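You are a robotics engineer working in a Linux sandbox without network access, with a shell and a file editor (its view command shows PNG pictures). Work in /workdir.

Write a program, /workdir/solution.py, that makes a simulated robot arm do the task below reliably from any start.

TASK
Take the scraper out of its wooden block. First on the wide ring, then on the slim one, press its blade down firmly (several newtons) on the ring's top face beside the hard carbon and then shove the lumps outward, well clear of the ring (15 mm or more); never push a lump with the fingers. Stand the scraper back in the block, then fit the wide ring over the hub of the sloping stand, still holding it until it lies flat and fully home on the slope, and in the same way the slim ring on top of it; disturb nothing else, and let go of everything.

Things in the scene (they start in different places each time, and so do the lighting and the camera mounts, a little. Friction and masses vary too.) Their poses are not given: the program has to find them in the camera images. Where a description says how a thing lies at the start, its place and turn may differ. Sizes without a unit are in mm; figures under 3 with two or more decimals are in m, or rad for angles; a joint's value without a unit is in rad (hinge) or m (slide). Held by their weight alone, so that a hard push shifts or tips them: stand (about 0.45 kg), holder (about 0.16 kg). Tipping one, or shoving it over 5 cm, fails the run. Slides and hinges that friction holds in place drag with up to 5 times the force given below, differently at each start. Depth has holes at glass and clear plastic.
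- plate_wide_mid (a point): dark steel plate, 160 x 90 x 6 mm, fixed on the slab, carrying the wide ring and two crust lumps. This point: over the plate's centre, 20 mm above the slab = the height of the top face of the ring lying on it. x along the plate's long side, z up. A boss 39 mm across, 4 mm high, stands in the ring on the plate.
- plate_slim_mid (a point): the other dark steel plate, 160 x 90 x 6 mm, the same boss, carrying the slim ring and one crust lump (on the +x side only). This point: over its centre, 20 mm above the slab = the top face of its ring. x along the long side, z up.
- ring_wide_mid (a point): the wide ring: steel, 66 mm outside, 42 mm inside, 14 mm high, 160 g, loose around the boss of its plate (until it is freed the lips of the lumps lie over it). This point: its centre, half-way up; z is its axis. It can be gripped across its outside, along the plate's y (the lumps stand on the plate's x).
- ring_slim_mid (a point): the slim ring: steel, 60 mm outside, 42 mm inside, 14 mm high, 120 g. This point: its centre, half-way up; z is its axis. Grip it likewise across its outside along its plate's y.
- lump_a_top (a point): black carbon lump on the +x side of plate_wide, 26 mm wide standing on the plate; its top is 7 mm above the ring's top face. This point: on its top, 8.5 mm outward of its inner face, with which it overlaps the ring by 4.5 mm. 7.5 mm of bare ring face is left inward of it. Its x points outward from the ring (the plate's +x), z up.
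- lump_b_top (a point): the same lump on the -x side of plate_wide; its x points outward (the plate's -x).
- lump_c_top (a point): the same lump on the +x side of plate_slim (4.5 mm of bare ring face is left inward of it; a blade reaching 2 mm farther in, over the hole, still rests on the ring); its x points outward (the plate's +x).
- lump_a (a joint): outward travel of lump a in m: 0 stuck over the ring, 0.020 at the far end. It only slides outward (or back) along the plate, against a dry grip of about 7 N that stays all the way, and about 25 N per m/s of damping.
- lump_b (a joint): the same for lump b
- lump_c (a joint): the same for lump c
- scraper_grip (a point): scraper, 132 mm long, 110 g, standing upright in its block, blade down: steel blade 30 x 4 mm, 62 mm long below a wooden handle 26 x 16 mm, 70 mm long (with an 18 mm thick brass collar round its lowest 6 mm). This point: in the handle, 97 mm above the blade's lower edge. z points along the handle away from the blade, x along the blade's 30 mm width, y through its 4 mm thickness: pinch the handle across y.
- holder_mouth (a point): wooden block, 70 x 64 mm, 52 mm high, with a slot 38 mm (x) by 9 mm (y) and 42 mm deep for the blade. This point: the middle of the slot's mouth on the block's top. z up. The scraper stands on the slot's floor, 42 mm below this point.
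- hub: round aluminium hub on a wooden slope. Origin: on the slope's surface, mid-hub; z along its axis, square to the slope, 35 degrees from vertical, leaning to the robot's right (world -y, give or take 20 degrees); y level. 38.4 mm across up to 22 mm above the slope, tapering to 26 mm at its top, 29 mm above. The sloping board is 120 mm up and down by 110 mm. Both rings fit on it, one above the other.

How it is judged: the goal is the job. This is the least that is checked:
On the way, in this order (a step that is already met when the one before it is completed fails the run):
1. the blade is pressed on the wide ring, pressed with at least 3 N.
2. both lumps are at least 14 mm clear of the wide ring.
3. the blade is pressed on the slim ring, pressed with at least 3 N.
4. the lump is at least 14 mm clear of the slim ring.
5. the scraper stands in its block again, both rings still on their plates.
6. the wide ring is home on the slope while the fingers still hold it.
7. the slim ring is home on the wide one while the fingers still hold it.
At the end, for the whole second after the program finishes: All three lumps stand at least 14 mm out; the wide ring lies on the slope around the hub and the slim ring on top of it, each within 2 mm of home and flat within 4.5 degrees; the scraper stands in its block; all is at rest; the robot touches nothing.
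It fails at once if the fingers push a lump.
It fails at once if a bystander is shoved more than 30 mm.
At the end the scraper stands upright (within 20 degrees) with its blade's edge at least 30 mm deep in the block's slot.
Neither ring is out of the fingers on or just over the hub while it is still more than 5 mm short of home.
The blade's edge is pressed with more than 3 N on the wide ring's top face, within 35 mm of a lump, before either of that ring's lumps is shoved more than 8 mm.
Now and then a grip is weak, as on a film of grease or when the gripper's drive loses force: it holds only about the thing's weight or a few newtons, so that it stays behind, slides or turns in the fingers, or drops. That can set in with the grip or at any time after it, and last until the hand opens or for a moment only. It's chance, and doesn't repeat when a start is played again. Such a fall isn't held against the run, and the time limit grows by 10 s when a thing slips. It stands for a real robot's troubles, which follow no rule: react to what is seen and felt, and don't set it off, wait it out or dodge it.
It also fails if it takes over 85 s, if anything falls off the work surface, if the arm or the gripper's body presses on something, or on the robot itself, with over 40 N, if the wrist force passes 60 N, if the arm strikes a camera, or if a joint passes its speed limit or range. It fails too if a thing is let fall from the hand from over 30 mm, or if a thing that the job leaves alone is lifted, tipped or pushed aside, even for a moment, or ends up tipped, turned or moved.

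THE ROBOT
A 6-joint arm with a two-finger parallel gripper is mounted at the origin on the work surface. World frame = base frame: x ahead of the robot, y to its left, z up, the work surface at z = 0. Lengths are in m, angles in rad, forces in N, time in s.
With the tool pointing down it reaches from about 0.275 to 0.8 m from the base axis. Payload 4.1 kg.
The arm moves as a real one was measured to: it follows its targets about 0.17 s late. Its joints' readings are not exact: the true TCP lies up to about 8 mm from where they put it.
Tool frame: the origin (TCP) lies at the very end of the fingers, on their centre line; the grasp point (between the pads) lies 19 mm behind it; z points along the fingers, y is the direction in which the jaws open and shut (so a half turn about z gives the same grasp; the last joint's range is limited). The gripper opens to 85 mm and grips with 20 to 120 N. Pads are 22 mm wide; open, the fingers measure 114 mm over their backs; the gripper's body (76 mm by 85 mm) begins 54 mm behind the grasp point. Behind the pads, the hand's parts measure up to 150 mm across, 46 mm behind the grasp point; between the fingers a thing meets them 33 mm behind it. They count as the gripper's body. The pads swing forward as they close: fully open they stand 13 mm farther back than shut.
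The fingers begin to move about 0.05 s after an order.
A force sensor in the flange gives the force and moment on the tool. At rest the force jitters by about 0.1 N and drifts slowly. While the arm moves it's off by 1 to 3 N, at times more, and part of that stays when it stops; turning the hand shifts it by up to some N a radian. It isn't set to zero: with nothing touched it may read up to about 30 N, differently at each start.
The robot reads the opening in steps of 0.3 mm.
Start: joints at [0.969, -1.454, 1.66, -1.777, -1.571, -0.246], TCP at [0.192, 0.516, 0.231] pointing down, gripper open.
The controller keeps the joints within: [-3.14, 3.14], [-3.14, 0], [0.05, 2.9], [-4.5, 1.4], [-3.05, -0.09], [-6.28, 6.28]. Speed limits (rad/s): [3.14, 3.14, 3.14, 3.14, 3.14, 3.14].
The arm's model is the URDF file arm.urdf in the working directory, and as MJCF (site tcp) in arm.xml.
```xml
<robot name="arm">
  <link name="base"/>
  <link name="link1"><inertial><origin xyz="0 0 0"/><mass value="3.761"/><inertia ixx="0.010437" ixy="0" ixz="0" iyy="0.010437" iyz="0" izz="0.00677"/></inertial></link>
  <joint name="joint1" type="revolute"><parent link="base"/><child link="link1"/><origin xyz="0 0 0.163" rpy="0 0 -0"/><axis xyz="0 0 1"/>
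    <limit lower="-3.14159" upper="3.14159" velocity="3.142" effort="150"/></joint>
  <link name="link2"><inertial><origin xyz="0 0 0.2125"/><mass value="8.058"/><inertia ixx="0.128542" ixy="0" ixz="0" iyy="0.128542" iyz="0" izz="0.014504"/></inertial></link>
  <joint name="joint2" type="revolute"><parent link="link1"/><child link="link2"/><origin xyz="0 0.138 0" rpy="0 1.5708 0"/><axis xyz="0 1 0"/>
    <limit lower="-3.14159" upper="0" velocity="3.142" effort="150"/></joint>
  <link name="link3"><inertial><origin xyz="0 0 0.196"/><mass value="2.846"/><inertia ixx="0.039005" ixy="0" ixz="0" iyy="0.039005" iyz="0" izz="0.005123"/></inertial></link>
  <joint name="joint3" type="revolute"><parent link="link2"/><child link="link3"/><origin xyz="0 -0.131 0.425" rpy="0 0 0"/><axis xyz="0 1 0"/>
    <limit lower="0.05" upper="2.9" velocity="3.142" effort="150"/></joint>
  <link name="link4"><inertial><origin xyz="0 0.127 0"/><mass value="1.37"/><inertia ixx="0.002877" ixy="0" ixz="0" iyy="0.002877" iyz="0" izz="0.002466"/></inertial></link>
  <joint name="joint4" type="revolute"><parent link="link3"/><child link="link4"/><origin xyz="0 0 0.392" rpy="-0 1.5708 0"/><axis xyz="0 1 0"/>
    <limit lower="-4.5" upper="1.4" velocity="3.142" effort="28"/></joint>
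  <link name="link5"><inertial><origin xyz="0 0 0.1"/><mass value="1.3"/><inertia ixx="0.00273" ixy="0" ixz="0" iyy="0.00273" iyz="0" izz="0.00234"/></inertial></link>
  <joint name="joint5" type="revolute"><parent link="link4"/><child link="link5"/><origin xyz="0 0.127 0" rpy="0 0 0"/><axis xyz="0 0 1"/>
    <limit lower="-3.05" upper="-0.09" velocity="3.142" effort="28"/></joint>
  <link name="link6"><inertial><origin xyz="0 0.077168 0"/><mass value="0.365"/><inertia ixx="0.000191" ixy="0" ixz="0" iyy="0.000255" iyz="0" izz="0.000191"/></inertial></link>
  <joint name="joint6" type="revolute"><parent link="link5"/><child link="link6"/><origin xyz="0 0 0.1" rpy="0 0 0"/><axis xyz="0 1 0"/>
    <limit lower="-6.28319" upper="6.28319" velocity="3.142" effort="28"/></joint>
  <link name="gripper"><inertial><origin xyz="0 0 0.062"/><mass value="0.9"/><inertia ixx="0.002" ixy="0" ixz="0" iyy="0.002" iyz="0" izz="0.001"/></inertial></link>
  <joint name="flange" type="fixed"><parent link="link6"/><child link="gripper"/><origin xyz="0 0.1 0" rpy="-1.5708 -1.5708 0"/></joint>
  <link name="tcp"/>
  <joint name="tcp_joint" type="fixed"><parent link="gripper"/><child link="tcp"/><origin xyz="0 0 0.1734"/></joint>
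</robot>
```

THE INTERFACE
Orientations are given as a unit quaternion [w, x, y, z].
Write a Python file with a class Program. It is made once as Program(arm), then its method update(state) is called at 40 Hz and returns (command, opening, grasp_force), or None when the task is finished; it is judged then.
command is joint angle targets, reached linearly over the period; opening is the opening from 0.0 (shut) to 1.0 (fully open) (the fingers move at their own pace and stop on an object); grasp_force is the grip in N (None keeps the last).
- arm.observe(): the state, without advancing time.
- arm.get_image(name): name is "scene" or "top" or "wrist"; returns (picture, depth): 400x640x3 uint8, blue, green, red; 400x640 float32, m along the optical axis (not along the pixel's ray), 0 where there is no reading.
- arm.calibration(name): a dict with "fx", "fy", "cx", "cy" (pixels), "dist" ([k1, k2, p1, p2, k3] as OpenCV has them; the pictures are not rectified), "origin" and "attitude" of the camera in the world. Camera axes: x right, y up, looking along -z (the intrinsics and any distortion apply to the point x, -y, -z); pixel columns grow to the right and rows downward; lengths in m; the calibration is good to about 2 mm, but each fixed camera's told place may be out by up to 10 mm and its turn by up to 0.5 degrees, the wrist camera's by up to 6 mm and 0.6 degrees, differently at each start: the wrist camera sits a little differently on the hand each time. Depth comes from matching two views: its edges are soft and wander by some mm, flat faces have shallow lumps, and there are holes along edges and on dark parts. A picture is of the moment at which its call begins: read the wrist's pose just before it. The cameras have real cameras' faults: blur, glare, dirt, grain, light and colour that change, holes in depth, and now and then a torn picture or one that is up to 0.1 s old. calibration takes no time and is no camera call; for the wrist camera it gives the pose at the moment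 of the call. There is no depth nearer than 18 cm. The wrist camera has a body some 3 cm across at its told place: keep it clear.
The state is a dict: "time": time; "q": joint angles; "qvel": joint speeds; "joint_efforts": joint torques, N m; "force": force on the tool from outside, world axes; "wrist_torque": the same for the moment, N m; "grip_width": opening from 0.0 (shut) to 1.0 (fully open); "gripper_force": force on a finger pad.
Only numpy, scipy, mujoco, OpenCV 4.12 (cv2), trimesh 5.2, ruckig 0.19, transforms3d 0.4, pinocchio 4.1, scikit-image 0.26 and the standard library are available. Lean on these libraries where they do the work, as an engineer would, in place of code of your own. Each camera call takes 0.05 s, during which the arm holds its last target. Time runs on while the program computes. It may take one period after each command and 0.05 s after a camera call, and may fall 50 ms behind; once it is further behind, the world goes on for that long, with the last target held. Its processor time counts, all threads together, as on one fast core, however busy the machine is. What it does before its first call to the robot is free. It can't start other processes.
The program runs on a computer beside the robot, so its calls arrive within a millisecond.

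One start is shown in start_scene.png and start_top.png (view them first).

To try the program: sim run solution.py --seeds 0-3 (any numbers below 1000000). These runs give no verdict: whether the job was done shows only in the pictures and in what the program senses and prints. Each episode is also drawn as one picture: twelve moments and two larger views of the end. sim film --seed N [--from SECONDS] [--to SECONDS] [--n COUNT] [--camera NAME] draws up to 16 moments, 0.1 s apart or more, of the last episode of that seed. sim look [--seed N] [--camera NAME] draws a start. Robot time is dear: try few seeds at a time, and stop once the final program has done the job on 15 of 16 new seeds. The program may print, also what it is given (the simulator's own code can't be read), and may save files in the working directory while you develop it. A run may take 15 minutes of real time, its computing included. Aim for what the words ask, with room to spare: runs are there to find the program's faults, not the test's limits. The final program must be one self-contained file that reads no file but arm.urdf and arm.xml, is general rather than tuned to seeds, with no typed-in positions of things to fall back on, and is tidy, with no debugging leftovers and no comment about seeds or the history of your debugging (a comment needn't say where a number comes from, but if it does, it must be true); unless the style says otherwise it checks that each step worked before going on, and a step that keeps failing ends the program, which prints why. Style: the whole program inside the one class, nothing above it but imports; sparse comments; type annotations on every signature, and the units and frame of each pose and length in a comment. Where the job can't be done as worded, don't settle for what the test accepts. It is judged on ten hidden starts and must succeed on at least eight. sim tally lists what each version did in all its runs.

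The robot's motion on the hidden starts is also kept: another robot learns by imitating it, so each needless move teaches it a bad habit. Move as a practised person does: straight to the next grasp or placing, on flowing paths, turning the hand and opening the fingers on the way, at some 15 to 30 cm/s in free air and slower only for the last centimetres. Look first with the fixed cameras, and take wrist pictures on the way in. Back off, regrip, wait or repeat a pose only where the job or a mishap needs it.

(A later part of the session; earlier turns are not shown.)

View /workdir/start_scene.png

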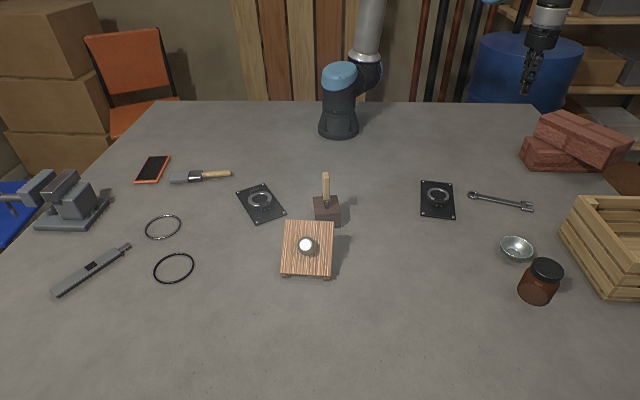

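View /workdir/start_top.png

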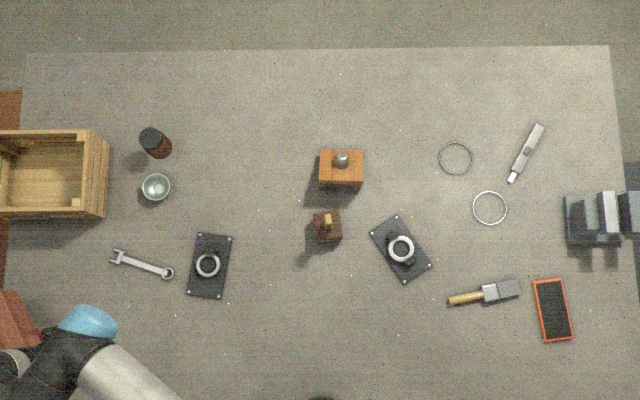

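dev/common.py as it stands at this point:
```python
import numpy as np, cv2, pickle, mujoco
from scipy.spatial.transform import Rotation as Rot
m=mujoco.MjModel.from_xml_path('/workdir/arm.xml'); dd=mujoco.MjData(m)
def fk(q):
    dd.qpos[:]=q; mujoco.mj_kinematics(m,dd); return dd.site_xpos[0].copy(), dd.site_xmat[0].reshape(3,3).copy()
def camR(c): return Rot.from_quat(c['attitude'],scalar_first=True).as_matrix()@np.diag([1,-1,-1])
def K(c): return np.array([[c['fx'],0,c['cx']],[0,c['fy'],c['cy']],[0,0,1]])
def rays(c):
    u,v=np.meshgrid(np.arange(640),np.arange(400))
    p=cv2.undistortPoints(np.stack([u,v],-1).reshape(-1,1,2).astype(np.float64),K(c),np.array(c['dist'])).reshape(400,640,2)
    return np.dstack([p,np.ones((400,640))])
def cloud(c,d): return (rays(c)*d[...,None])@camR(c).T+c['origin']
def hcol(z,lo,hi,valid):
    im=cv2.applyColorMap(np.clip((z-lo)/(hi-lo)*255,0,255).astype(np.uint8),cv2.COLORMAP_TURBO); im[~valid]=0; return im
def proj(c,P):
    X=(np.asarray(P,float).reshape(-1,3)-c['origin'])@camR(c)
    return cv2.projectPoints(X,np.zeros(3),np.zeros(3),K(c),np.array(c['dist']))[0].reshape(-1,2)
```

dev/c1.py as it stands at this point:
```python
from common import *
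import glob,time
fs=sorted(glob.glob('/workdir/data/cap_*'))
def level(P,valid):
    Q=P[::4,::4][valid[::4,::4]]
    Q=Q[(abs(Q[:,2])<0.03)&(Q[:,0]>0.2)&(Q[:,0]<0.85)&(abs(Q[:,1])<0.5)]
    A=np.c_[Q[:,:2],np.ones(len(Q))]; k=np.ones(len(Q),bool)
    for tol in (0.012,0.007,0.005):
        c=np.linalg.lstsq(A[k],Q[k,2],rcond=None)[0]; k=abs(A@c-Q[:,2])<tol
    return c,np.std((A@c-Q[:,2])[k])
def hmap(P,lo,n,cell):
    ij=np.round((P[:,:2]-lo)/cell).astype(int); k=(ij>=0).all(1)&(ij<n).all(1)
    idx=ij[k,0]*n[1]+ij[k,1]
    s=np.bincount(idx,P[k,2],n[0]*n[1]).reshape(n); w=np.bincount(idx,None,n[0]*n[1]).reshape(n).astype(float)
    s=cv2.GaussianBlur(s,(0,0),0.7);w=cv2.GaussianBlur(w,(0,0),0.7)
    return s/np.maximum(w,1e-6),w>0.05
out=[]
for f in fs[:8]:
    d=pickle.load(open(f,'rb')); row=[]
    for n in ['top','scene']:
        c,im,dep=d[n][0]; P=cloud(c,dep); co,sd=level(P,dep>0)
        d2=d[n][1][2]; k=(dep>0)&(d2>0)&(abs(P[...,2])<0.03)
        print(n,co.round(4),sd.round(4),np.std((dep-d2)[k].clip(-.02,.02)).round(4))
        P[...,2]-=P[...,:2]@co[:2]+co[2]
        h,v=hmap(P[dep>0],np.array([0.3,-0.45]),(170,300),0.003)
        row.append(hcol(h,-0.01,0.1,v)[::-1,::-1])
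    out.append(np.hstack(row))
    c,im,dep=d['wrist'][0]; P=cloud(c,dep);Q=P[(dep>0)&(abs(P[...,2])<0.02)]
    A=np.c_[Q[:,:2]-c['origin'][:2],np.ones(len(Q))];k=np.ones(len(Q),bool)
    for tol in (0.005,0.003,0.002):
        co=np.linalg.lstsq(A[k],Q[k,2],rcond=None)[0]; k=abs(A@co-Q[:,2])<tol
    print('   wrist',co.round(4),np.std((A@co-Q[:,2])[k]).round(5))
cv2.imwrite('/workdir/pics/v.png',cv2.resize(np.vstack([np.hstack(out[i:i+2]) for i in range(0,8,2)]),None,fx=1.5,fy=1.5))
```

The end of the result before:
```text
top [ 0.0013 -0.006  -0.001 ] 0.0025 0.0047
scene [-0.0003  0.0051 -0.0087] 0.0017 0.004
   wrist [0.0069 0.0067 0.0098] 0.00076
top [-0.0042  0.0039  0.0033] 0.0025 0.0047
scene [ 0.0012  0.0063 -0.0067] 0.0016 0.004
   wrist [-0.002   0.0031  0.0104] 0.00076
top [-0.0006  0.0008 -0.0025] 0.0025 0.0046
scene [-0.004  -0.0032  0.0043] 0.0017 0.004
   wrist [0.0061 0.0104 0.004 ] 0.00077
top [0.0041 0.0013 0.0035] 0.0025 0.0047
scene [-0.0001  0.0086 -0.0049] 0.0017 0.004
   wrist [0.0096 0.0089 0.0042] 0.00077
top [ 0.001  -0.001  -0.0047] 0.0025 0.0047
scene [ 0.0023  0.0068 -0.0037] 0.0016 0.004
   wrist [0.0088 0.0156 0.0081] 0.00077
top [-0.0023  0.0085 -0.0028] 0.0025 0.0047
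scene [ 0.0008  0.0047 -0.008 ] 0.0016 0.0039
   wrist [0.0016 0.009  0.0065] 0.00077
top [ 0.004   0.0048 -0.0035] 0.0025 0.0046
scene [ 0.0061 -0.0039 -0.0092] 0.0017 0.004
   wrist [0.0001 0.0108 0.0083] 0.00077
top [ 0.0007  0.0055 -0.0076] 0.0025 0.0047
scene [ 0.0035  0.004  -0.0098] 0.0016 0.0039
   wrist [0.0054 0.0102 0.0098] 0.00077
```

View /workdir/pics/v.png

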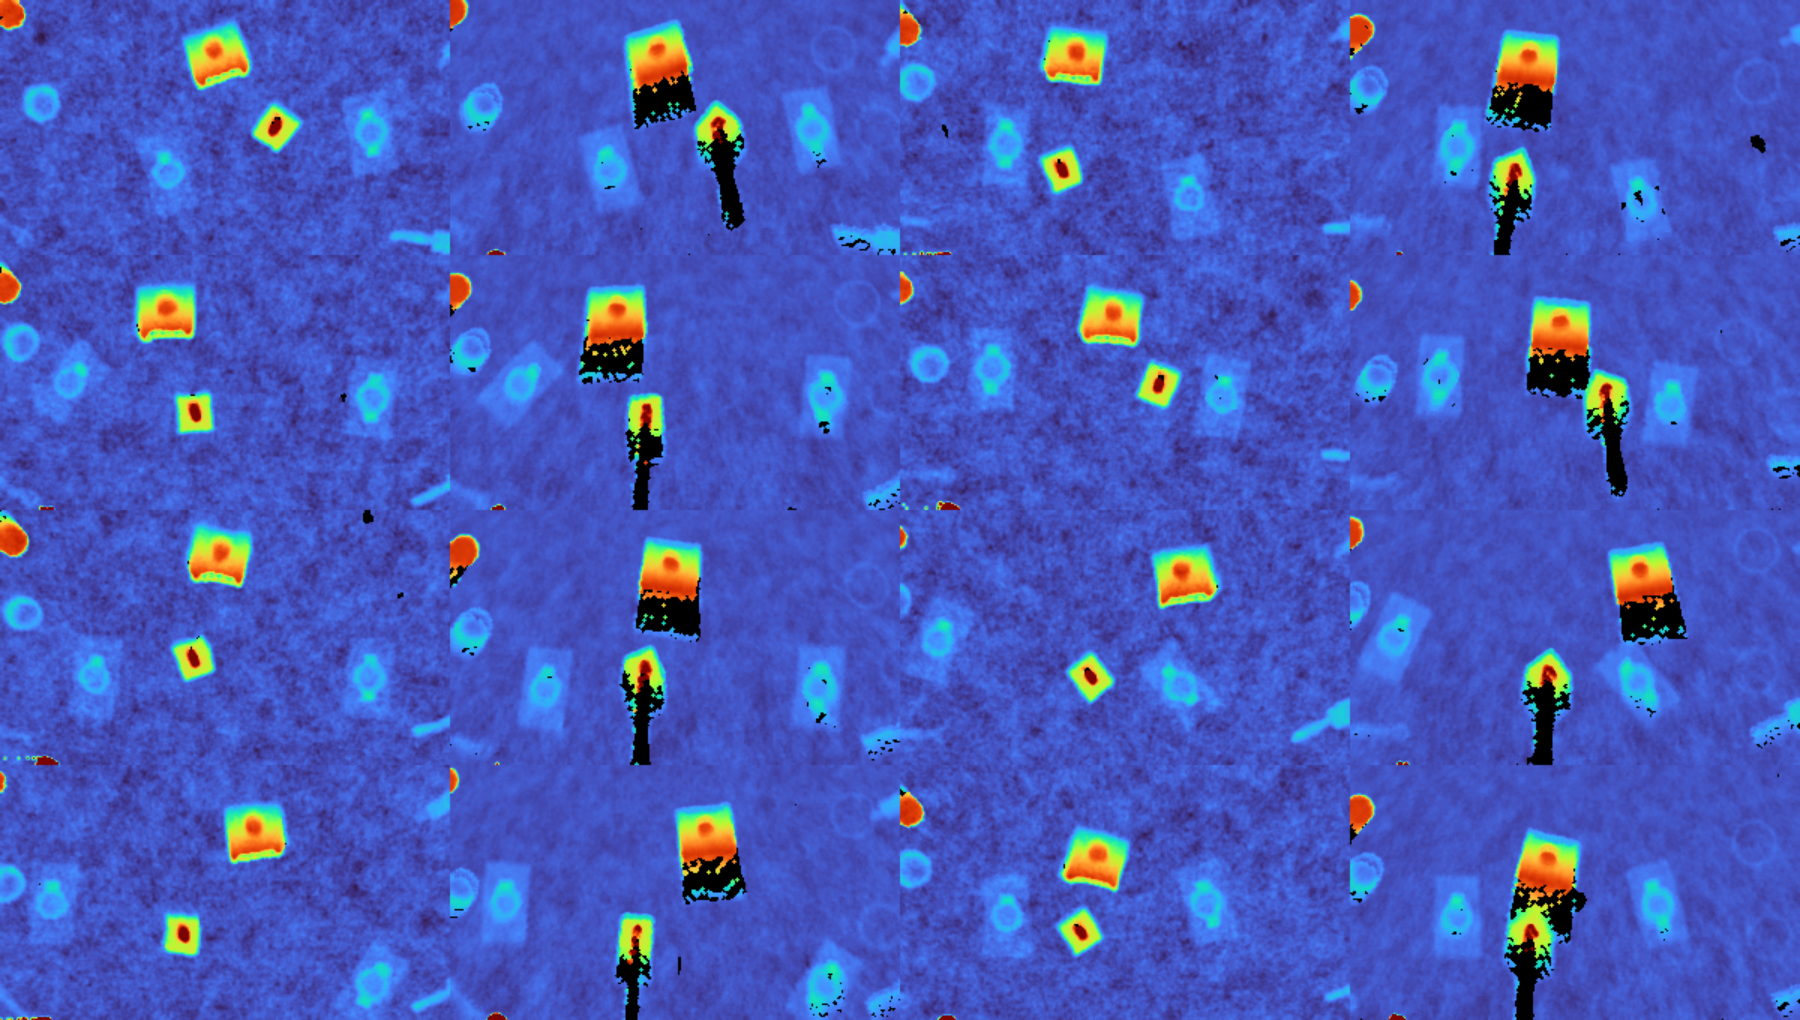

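```bash
cd /workdir/dev; cat > c2.py <<'E'
from common import *
import glob,time
from scipy.optimize import least_squares
exec(open('c1.py').read().split('out=[]')[0])
def shape(kind,x,y):
    r=np.hypot(x,y); h=np.zeros_like(x)
    if kind in('wide','slim'):
        R=0.033 if kind=='wide' else 0.030
        h[(abs(x)<0.08)&(abs(y)<0.045)]=0.006; h[r<0.0195]=0.010; h[(r>0.021)&(r<R)]=0.02
        u=abs(x) if kind=='wide' else x
        h[(u>R-0.0045)&(u<R+0.018)&(abs(y)<0.013)]=0.027
        m=(abs(x)<0.088)&(abs(y)<0.053)
    elif kind=='holder':
        h[(abs(x)<0.035)&(abs(y)<0.032)]=0.052; h[(abs(x)<0.013)&(abs(y)<0.008)]=0.11
        m=(abs(x)<0.045)&(abs(y)<0.042)
    else:
        k=(abs(x)<0.049)&(abs(y)<0.055); h[k]=(0.06-0.7*x)[k]
        m=(abs(x)<0.06)&(abs(y)<0.066)
    return h,m
cell=0.004; lo=np.array([0.2,-0.52]); n=(170,260)
def match(h,kind,step):
    g=np.arange(-26,27)*cell; X,Y=np.meshgrid(g,g,indexing='ij'); best=(1e9,)
    for a in np.radians(np.arange(0,180 if kind in('wide','holder') else 360,step)):
        t,m=shape(kind,X*np.cos(a)+Y*np.sin(a),-X*np.sin(a)+Y*np.cos(a))
        t=cv2.GaussianBlur(t,(0,0),0.9).astype(np.float32)
        s=cv2.matchTemplate(h,t,cv2.TM_SQDIFF,mask=m.astype(np.float32))/(t[m]**2).sum()
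        i=np.unravel_index(s.argmin(),s.shape)
        if s[i]<best[0]: best=(s[i],*(lo+(np.array(i)+26)*cell),np.degrees(a))
    return np.array(best)
np.set_printoptions(precision=3,suppress=True,linewidth=200)
for f in fs:
    d=pickle.load(open(f,'rb')); c,im,dep=d['top'][0]; P=cloud(c,dep); co,sd=level(P,dep>0);P[...,2]-=P[...,:2]@co[:2]+co[2]
    h,v=hmap(P[dep>0],lo,n,cell); h=h.clip(-0.01,0.11).astype(np.float32); t=time.time()
    r=[match(h,k,10) for k in('wide','slim','holder','stand')]
    c,im,dep=d['scene'][0]; P=cloud(c,dep); co,sd=level(P,dep>0);P[...,2]-=P[...,:2]@co[:2]+co[2]
    Q=P[(dep>0)&(np.linalg.norm(P[...,:2]-r[3][1:3],axis=-1)<0.045)&(P[...,2]>0.02)]
    A=np.c_[Q[:,:2]-r[3][1:3],np.ones(len(Q))];k=np.ones(len(Q),bool)
    for tol in (0.01,0.005,0.003,0.003):
        co=np.linalg.lstsq(A[k],Q[k,2],rcond=None)[0]; k=abs(A@co-Q[:,2])<tol
    print(f[-9:-4],*r,np.degrees([np.arctan(np.hypot(*co[:2])),np.arctan2(-co[1],-co[0])]).round(0),co[2].round(3),round(time.time()-t,2))
E
python3 c2.py
```

```text
02782 [ 0.06   0.544 -0.292 10.   ] [ 0.077  0.46   0.112 10.   ] [  0.063   0.552  -0.104 140.   ] [ 0.067  0.696  0.016 20.   ] [34. 16.] 0.066 0.35
04420 [0.06  0.52  0.236 0.   ] [ 0.073  0.412 -0.132 10.   ] [ 0.039  0.468  0.124 20.   ] [  0.07    0.7     0.096 350.   ] [35. -5.] 0.052 0.37
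04759 [  0.076   0.52   -0.296 170.   ] [  0.081   0.552   0.312 320.   ] [ 0.055  0.492  0.06  10.   ] [0.071 0.696 0.116 0.   ] [35.  4.] 0.056 0.36
07665 [0.044 0.58  0.264 0.   ] [  0.059   0.524  -0.196 350.   ] [  0.038   0.548  -0.068 160.   ] [  0.069   0.684   0.024 350.   ] [35. -5.] 0.048 0.37
07704 [ 0.087  0.472 -0.292  0.   ] [  0.08    0.472   0.26  350.   ] [ 0.037  0.512  0.06  20.   ] [  0.076   0.716   0.008 350.   ] [35. -9.] 0.044 0.37
61045 [ 0.094  0.456 -0.112 40.   ] [  0.065   0.544   0.372 340.   ] [ 0.044  0.476  0.068 40.   ] [ 0.07  0.68 -0.12 10.  ] [35. 10.] 0.06 0.37
12286 [  0.057   0.368  -0.296 150.   ] [0.072 0.532 0.344 0.   ] [  0.054   0.468   0.084 170.   ] [ 0.061  0.676 -0.06  10.   ] [35.  7.] 0.057 0.36
16568 [ 0.063  0.532 -0.168 20.   ] [0.093 0.504 0.236 0.   ] [ 0.026  0.476  0.088 30.   ] [  0.053   0.62    0.06  350.   ] [ 35. -15.] 0.058 0.37
61672 [0.062 0.476 0.256 0.   ] [ 0.067  0.488 -0.16  30.   ] [ 0.029  0.464 -0.036 10.   ] [  0.065   0.676  -0.004 340.   ] [ 35. -18.] 0.049 0.37
20229 [ 0.075  0.528 -0.336  0.   ] [ 0.171  0.524 -0.332  0.   ] [ 0.089  0.584 -0.092 20.   ] [  0.057   0.704   0.12  340.   ] [ 35. -19.] 0.053 0.37
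25374 [ 0.063  0.476 -0.184 30.   ] [0.074 0.612 0.264 0.   ] [ 0.071  0.592  0.108 10.   ] [ 0.076  0.712 -0.044  0.   ] [35. -1.] 0.058 0.36
26671 [ 0.051  0.428  0.192 40.   ] [  0.064   0.432  -0.312 320.   ] [  0.038   0.436  -0.12  160.   ] [ 0.056  0.636 -0.08  20.   ] [34. 15.] 0.063 0.38
29035 [  0.05    0.444  -0.188 170.   ] [  0.085   0.428   0.204 330.   ] [ 0.025  0.504 -0.036 10.   ] [  0.066   0.716   0.084 350.   ] [35. -9.] 0.047 0.38
30157 [ 0.064  0.58   0.268 10.   ] [  0.088   0.596  -0.176 340.   ] [ 0.027  0.468  0.012 20.   ] [ 0.057  0.604  0.088 10.   ] [35.  5.] 0.063 0.38
30370 [ 0.069  0.584 -0.26  10.   ] [  0.069   0.508   0.34  340.   ] [ 0.045  0.492 -0.064 10.   ] [  0.059   0.644   0.112 340.   ] [ 36. -16.] 0.051 0.39
30518 [ 0.049  0.56   0.224 20.   ] [  0.068   0.508  -0.188 350.   ] [ 0.034  0.416  0.048 40.   ] [  0.054   0.644   0.012 350.   ] [32. -8.] 0.068 0.37
31916 [0.067 0.456 0.184 0.   ] [ 0.063  0.524 -0.236 10.   ] [ 0.063  0.552  0.08  10.   ] [  0.066   0.692  -0.096 350.   ] [ 35. -10.] 0.057 0.37
88520 [ 0.08   0.512 -0.24  10.   ] [ 0.047  0.524  0.152 10.   ] [  0.036   0.424  -0.056 150.   ] [  0.048   0.596  -0.068 350.   ] [ 35. -11.] 0.054 0.37
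94606 [ 0.055  0.476  0.308 20.   ] [  0.047   0.432  -0.148 320.   ] [ 0.091  0.588  0.108 10.   ] [ 0.061  0.62  -0.12  10.   ] [35.  9.] 0.058 0.38
99586 [  0.058   0.544   0.1   170.   ] [  0.068   0.372  -0.284 300.   ] [  0.057   0.424  -0.088 170.   ] [ 0.054  0.584 -0.088 20.   ] [34. 20.] 0.06 0.37
```

```bash
cd /workdir; cat > dev/probe1.py <<'E'
import numpy as np, cv2, mujoco, pickle
from scipy.spatial.transform import Rotation as Rot
class Program:
    def __init__(s, arm):
        s.arm=arm; s.m=mujoco.MjModel.from_xml_path('arm.xml'); s.d=mujoco.MjData(s.m)
        s.st=arm.observe(); s.q=s.st['q'].copy(); s.p,s.R=s.fk(s.q); s.strokes=[]; s.t=0; s.open=1.; s.F=40.
        s.gen=s.job(); s.f=open('/workdir/data/p1_%05d.pkl'%int(abs(arm.calibration('top')['origin'][0])*1e6%1e5),'wb')
    def fk(s,q):
        s.d.qpos[:]=q; mujoco.mj_kinematics(s.m,s.d); return s.d.site_xpos[0].copy(), s.d.site_xmat[0].reshape(3,3).copy()
    def ik(s,p,R,q):
        q=q.copy(); J=np.zeros((6,6))
        for _ in range(6):
            a,B=s.fk(q); mujoco.mj_comPos(s.m,s.d); mujoco.mj_jacSite(s.m,s.d,J[:3],J[3:],0)
            e=np.r_[p-a,Rot.from_matrix(R@B.T).as_rotvec()]
            if abs(e).max()<1e-6: break
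            q+=J.T@np.linalg.solve(J@J.T+1e-5*np.eye(6),e)
        return q
    def pose(s,t):
        p,R=s.p.copy(),s.R
        for t0,T,dp,dr in s.strokes:
            u=np.clip((t-t0)/T,0,1); w=u**3*(10-15*u+6*u*u); p+=w*dp; R=Rot.from_rotvec(w*dr).as_matrix()@R
        return p,R
    def go(s,p,R,T):
        a,B=s.pose(1e9); s.strokes.append((s.t,T,p-a,Rot.from_matrix(R@B.T).as_rotvec()))
        yield from s.wait(T)
    def wait(s,T):
        for _ in range(round(T*40)): yield
    def update(s,st):
        s.st=st
        try: next(s.gen)
        except StopIteration: s.f.close(); return None
        s.t+=0.025; p,R=s.pose(s.t); s.q=s.ik(p,R,s.q); pickle.dump(('s',st,s.q,s.open),s.f); s.f.flush()
        return s.q,s.open,s.F
    def snap(s,n,tag):
        c=s.arm.calibration(n); q=s.arm.observe(); im,d=s.arm.get_image(n); pickle.dump(('i',tag,n,c,im,d,q),s.f); return c,im,d
    def cloud(s,c,d):
        u,v=np.meshgrid(np.arange(640.),np.arange(400.)); K=np.array([[c['fx'],0,c['cx']],[0,c['fy'],c['cy']],[0,0,1]])
        p=cv2.undistortPoints(np.stack([u,v],-1).reshape(-1,1,2),K,np.array(c['dist'])).reshape(400,640,2)
        P=((np.dstack([p,np.ones((400,640))])*d[...,None])@(Rot.from_quat(c['attitude'],scalar_first=True).as_matrix()@np.diag([1,-1,-1])).T+c['origin'])[d>0]
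        Q=P[::16]; Q=Q[(abs(Q[:,2])<0.03)&(Q[:,0]>0.2)&(Q[:,0]<0.85)&(abs(Q[:,1])<0.5)]
        A=np.c_[Q[:,:2],np.ones(len(Q))]; k=np.ones(len(Q),bool)
        for tol in (0.012,0.007,0.004):
            co=np.linalg.lstsq(A[k],Q[k,2],rcond=None)[0]; k=abs(A@co-Q[:,2])<tol
        P[:,2]-=P[:,:2]@co[:2]+co[2]; return P
E
python3 - <<'E'
src=open('/workdir/dev/c2.py').read(); c1=open('/workdir/dev/c1.py').read()
a=c1[c1.index('def hmap'):c1.index('out=[]')]; b=src[src.index('def shape'):src.index('np.set_print')]
open('/workdir/dev/probe1.py','a').write('''
    def job(s):
        c,im,d=s.snap('top','top'); s.snap('wrist','start'); h,v=hmap(s.cloud(c,d),lo,n,cell); h=h.clip(-0.01,0.11).astype(np.float32)
        o={}
        for k in('stand','holder','wide','slim'):
            r=o[k]=match(h,k,10); cv2.circle(h,tuple(int(x) for x in ((r[1:3]-lo)/cell)[::-1]),10,0,-1); print(k,r)
            r[3]=np.radians((r[3]+90)%180-90)
        def D(yaw,tilt=0): return (Rot.from_euler('z',yaw)*Rot.from_euler('y',np.radians(tilt))*Rot.from_euler('x',np.pi)).as_matrix()
        def look(tag):
            yield from s.wait(0.4); s.snap('wrist',tag); yield
        H=o['holder']
        yield from s.go(np.r_[H[1:3],0.22],D(H[3]),3); yield from look('holder_hi')
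        yield from s.go(np.r_[H[1:3],0.165],D(H[3]),0.8); yield from look('holder_lo')
        for k in('wide','slim'):
            W=o[k]; R=D(W[3],-15)
            yield from s.go(np.r_[W[1:3],0.18],R,2)
            yield from s.go(np.r_[W[1:3],0.01]-R[:,2]*0.10,R,1); yield from look(k+'_hi')
            yield from s.go(np.r_[W[1:3],0.01]-R[:,2]*0.05,R,0.8); yield from look(k+'_lo')
            yield from s.go(np.r_[W[1:3],0.18],R,1)
        W=o['stand']; R=D(W[3],20); ax=-D(W[3],35)[:,2]
        yield from s.go(np.r_[W[1:3],0.17],R,2)
        yield from s.go(np.r_[W[1:3],0.06]+ax*0.07,R,1); yield from look('stand')
        print(s.q)
'''+a+b)
E
sim run dev/probe1.py --seeds 0-2
cat > dev/v4.py <<'E'
from common import *
import glob,sys
def load(f):
    S=[];I=[]
    with open(f,'rb') as h:
        while 1:
            try:r=pickle.load(h)
            except Exception:break
            (S if r[0]=='s' else I).append(r[1:])
    return S,I
if __name__=='__main__':
  rows=[]
  for f in sorted(glob.glob('/workdir/data/p1_*')):
    S,I=load(f); col=[]
    for tag,n,c,im,d,st in I:
        if tag in('holder_hi','holder_lo','wide_lo','slim_hi','stand'):
            P=cloud(c,d); col.append(np.hstack([im[60:360,200:520],hcol(P[...,2],0,0.15 if 'hol' in tag or 'st' in tag else 0.04,d>0)[60:360,200:520]]))
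    rows.append(np.vstack(col))
  cv2.imwrite('/workdir/pics/v.png',np.hstack(rows))
E
cd dev; python3 v4.py
```

View /workdir/pics/v.png

```text
seed 0: ran (21.44 s, 0.32 s of it while the program computed)
  peaks (forces smoothed over 0.04 s; joint_speed as a share of its limit): {'wrist_N': 0.78, 'joint_speed': 0.46}
  printed:
    stand [ 6.47791475e-02  6.76000000e-01 -4.00000000e-03  3.40000000e+02]
    holder [ 0.02887074  0.464      -0.036      10.        ]
    wide [0.06145778 0.476      0.256      0.        ]
    slim [ 0.06723559  0.488      -0.16       30.        ]
    [-0.22956915 -0.75796471  0.87795273 -1.3440201  -1.53000829  0.11235626]
seed 1: ran (21.47 s, 0.35 s of it while the program computed)
  peaks (forces smoothed over 0.04 s; joint_speed as a share of its limit): {'wrist_N': 0.97, 'joint_speed': 0.67}
  printed:
    stand [ 0.07005467  0.68       -0.12       10.        ]
    holder [ 0.04405202  0.476       0.068      40.        ]
    wide [ 0.09377215  0.456      -0.112      40.        ]
    slim [6.41233027e-02 5.44000000e-01 3.72000000e-01 3.40000000e+02]
    [-0.28337648 -0.71489773  0.80766834 -1.34800864 -1.72257325 -0.43371128]
seed 2: ran (21.44 s, 0.32 s of it while the program computed)
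  peaks (forces smoothed over 0.04 s; joint_speed as a share of its limit): {'wrist_N': 0.8, 'joint_speed': 0.31}
  printed:
    stand [6.86715394e-02 6.84000000e-01 2.40000000e-02 3.50000000e+02]
    holder [ 3.79729941e-02  5.48000000e-01 -6.80000000e-02  1.60000000e+02]
    wide [0.04467268 0.58       0.264      0.        ]
    slim [ 5.85565455e-02  5.24000000e-01 -1.96000000e-01  3.50000000e+02]
    [-0.16407005 -0.71804104  0.80528548 -1.30899989 -1.5672142   0.0098356 ]
seed 0 drawn, picture: /workdir/pics/film_23_0.png
seed 1 drawn, picture: /workdir/pics/film_23_1.png
seed 2 drawn, picture: /workdir/pics/film_23_2.png
3 run
```

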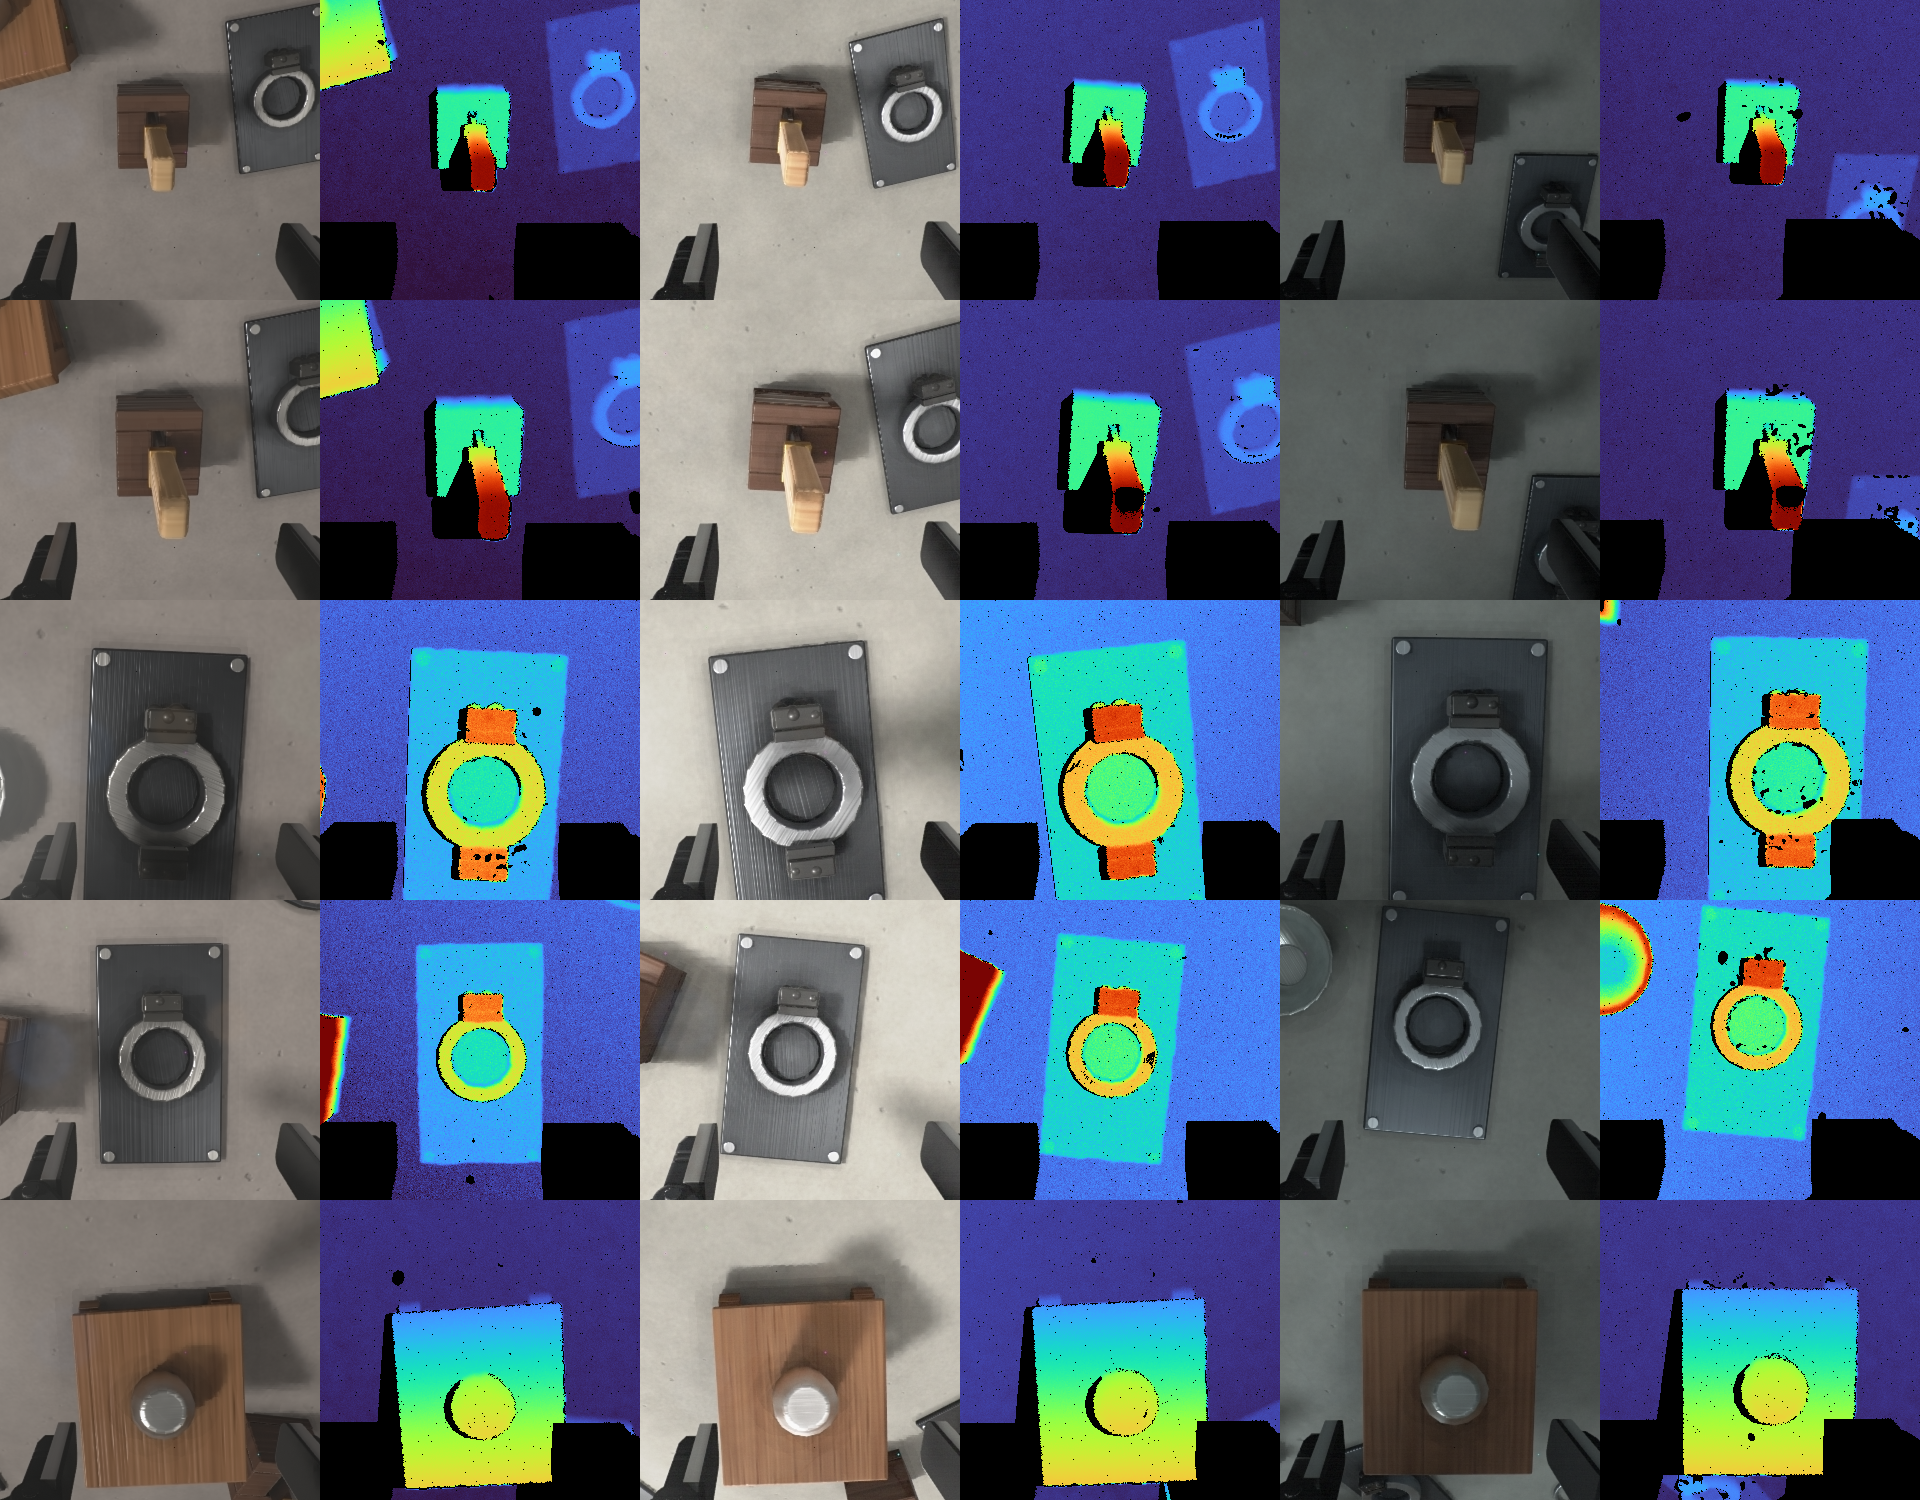

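```bash
cd /workdir/dev; cat > f1.py <<'E'
from common import *
import glob
fs=sorted(glob.glob('/workdir/data/cap_*'))
out=[]
for f in [fs[i] for i in (3,8,0,14)]:
    d=pickle.load(open(f,'rb')); c,im,dep=d['wrist'][0]; p,R=fk(d['state']['q'])
    g=(np.clip(im/np.percentile(im[250:400,200:560],80),0,1)**0.6*255).astype(np.uint8)
    big=cv2.resize(g,None,fx=5,fy=5,interpolation=cv2.INTER_CUBIC)
    for sy in(-1,1):
        pts=np.array([[11,42.5,-50.7],[11,42.5,-13.2],[11,50,-13.2],[11,42.5,-13.2],[-11,42.5,-13.2],[-11,42.5,-50.7]])*[1,sy,1]/1000
        uv=(proj(c,pts@R.T+p)+0.5)*5
        cv2.polylines(big,[uv.astype(np.int32)],False,(0,255,0),1)
    out.append(np.hstack([big[255*5:400*5,220*5:290*5],big[255*5:400*5,455*5:575*5]]))
cv2.imwrite('/workdir/pics/v.png',np.vstack([np.hstack(out[:2]),np.hstack(out[2:])]))
E
python3 f1.py
```

View /workdir/pics/v.png

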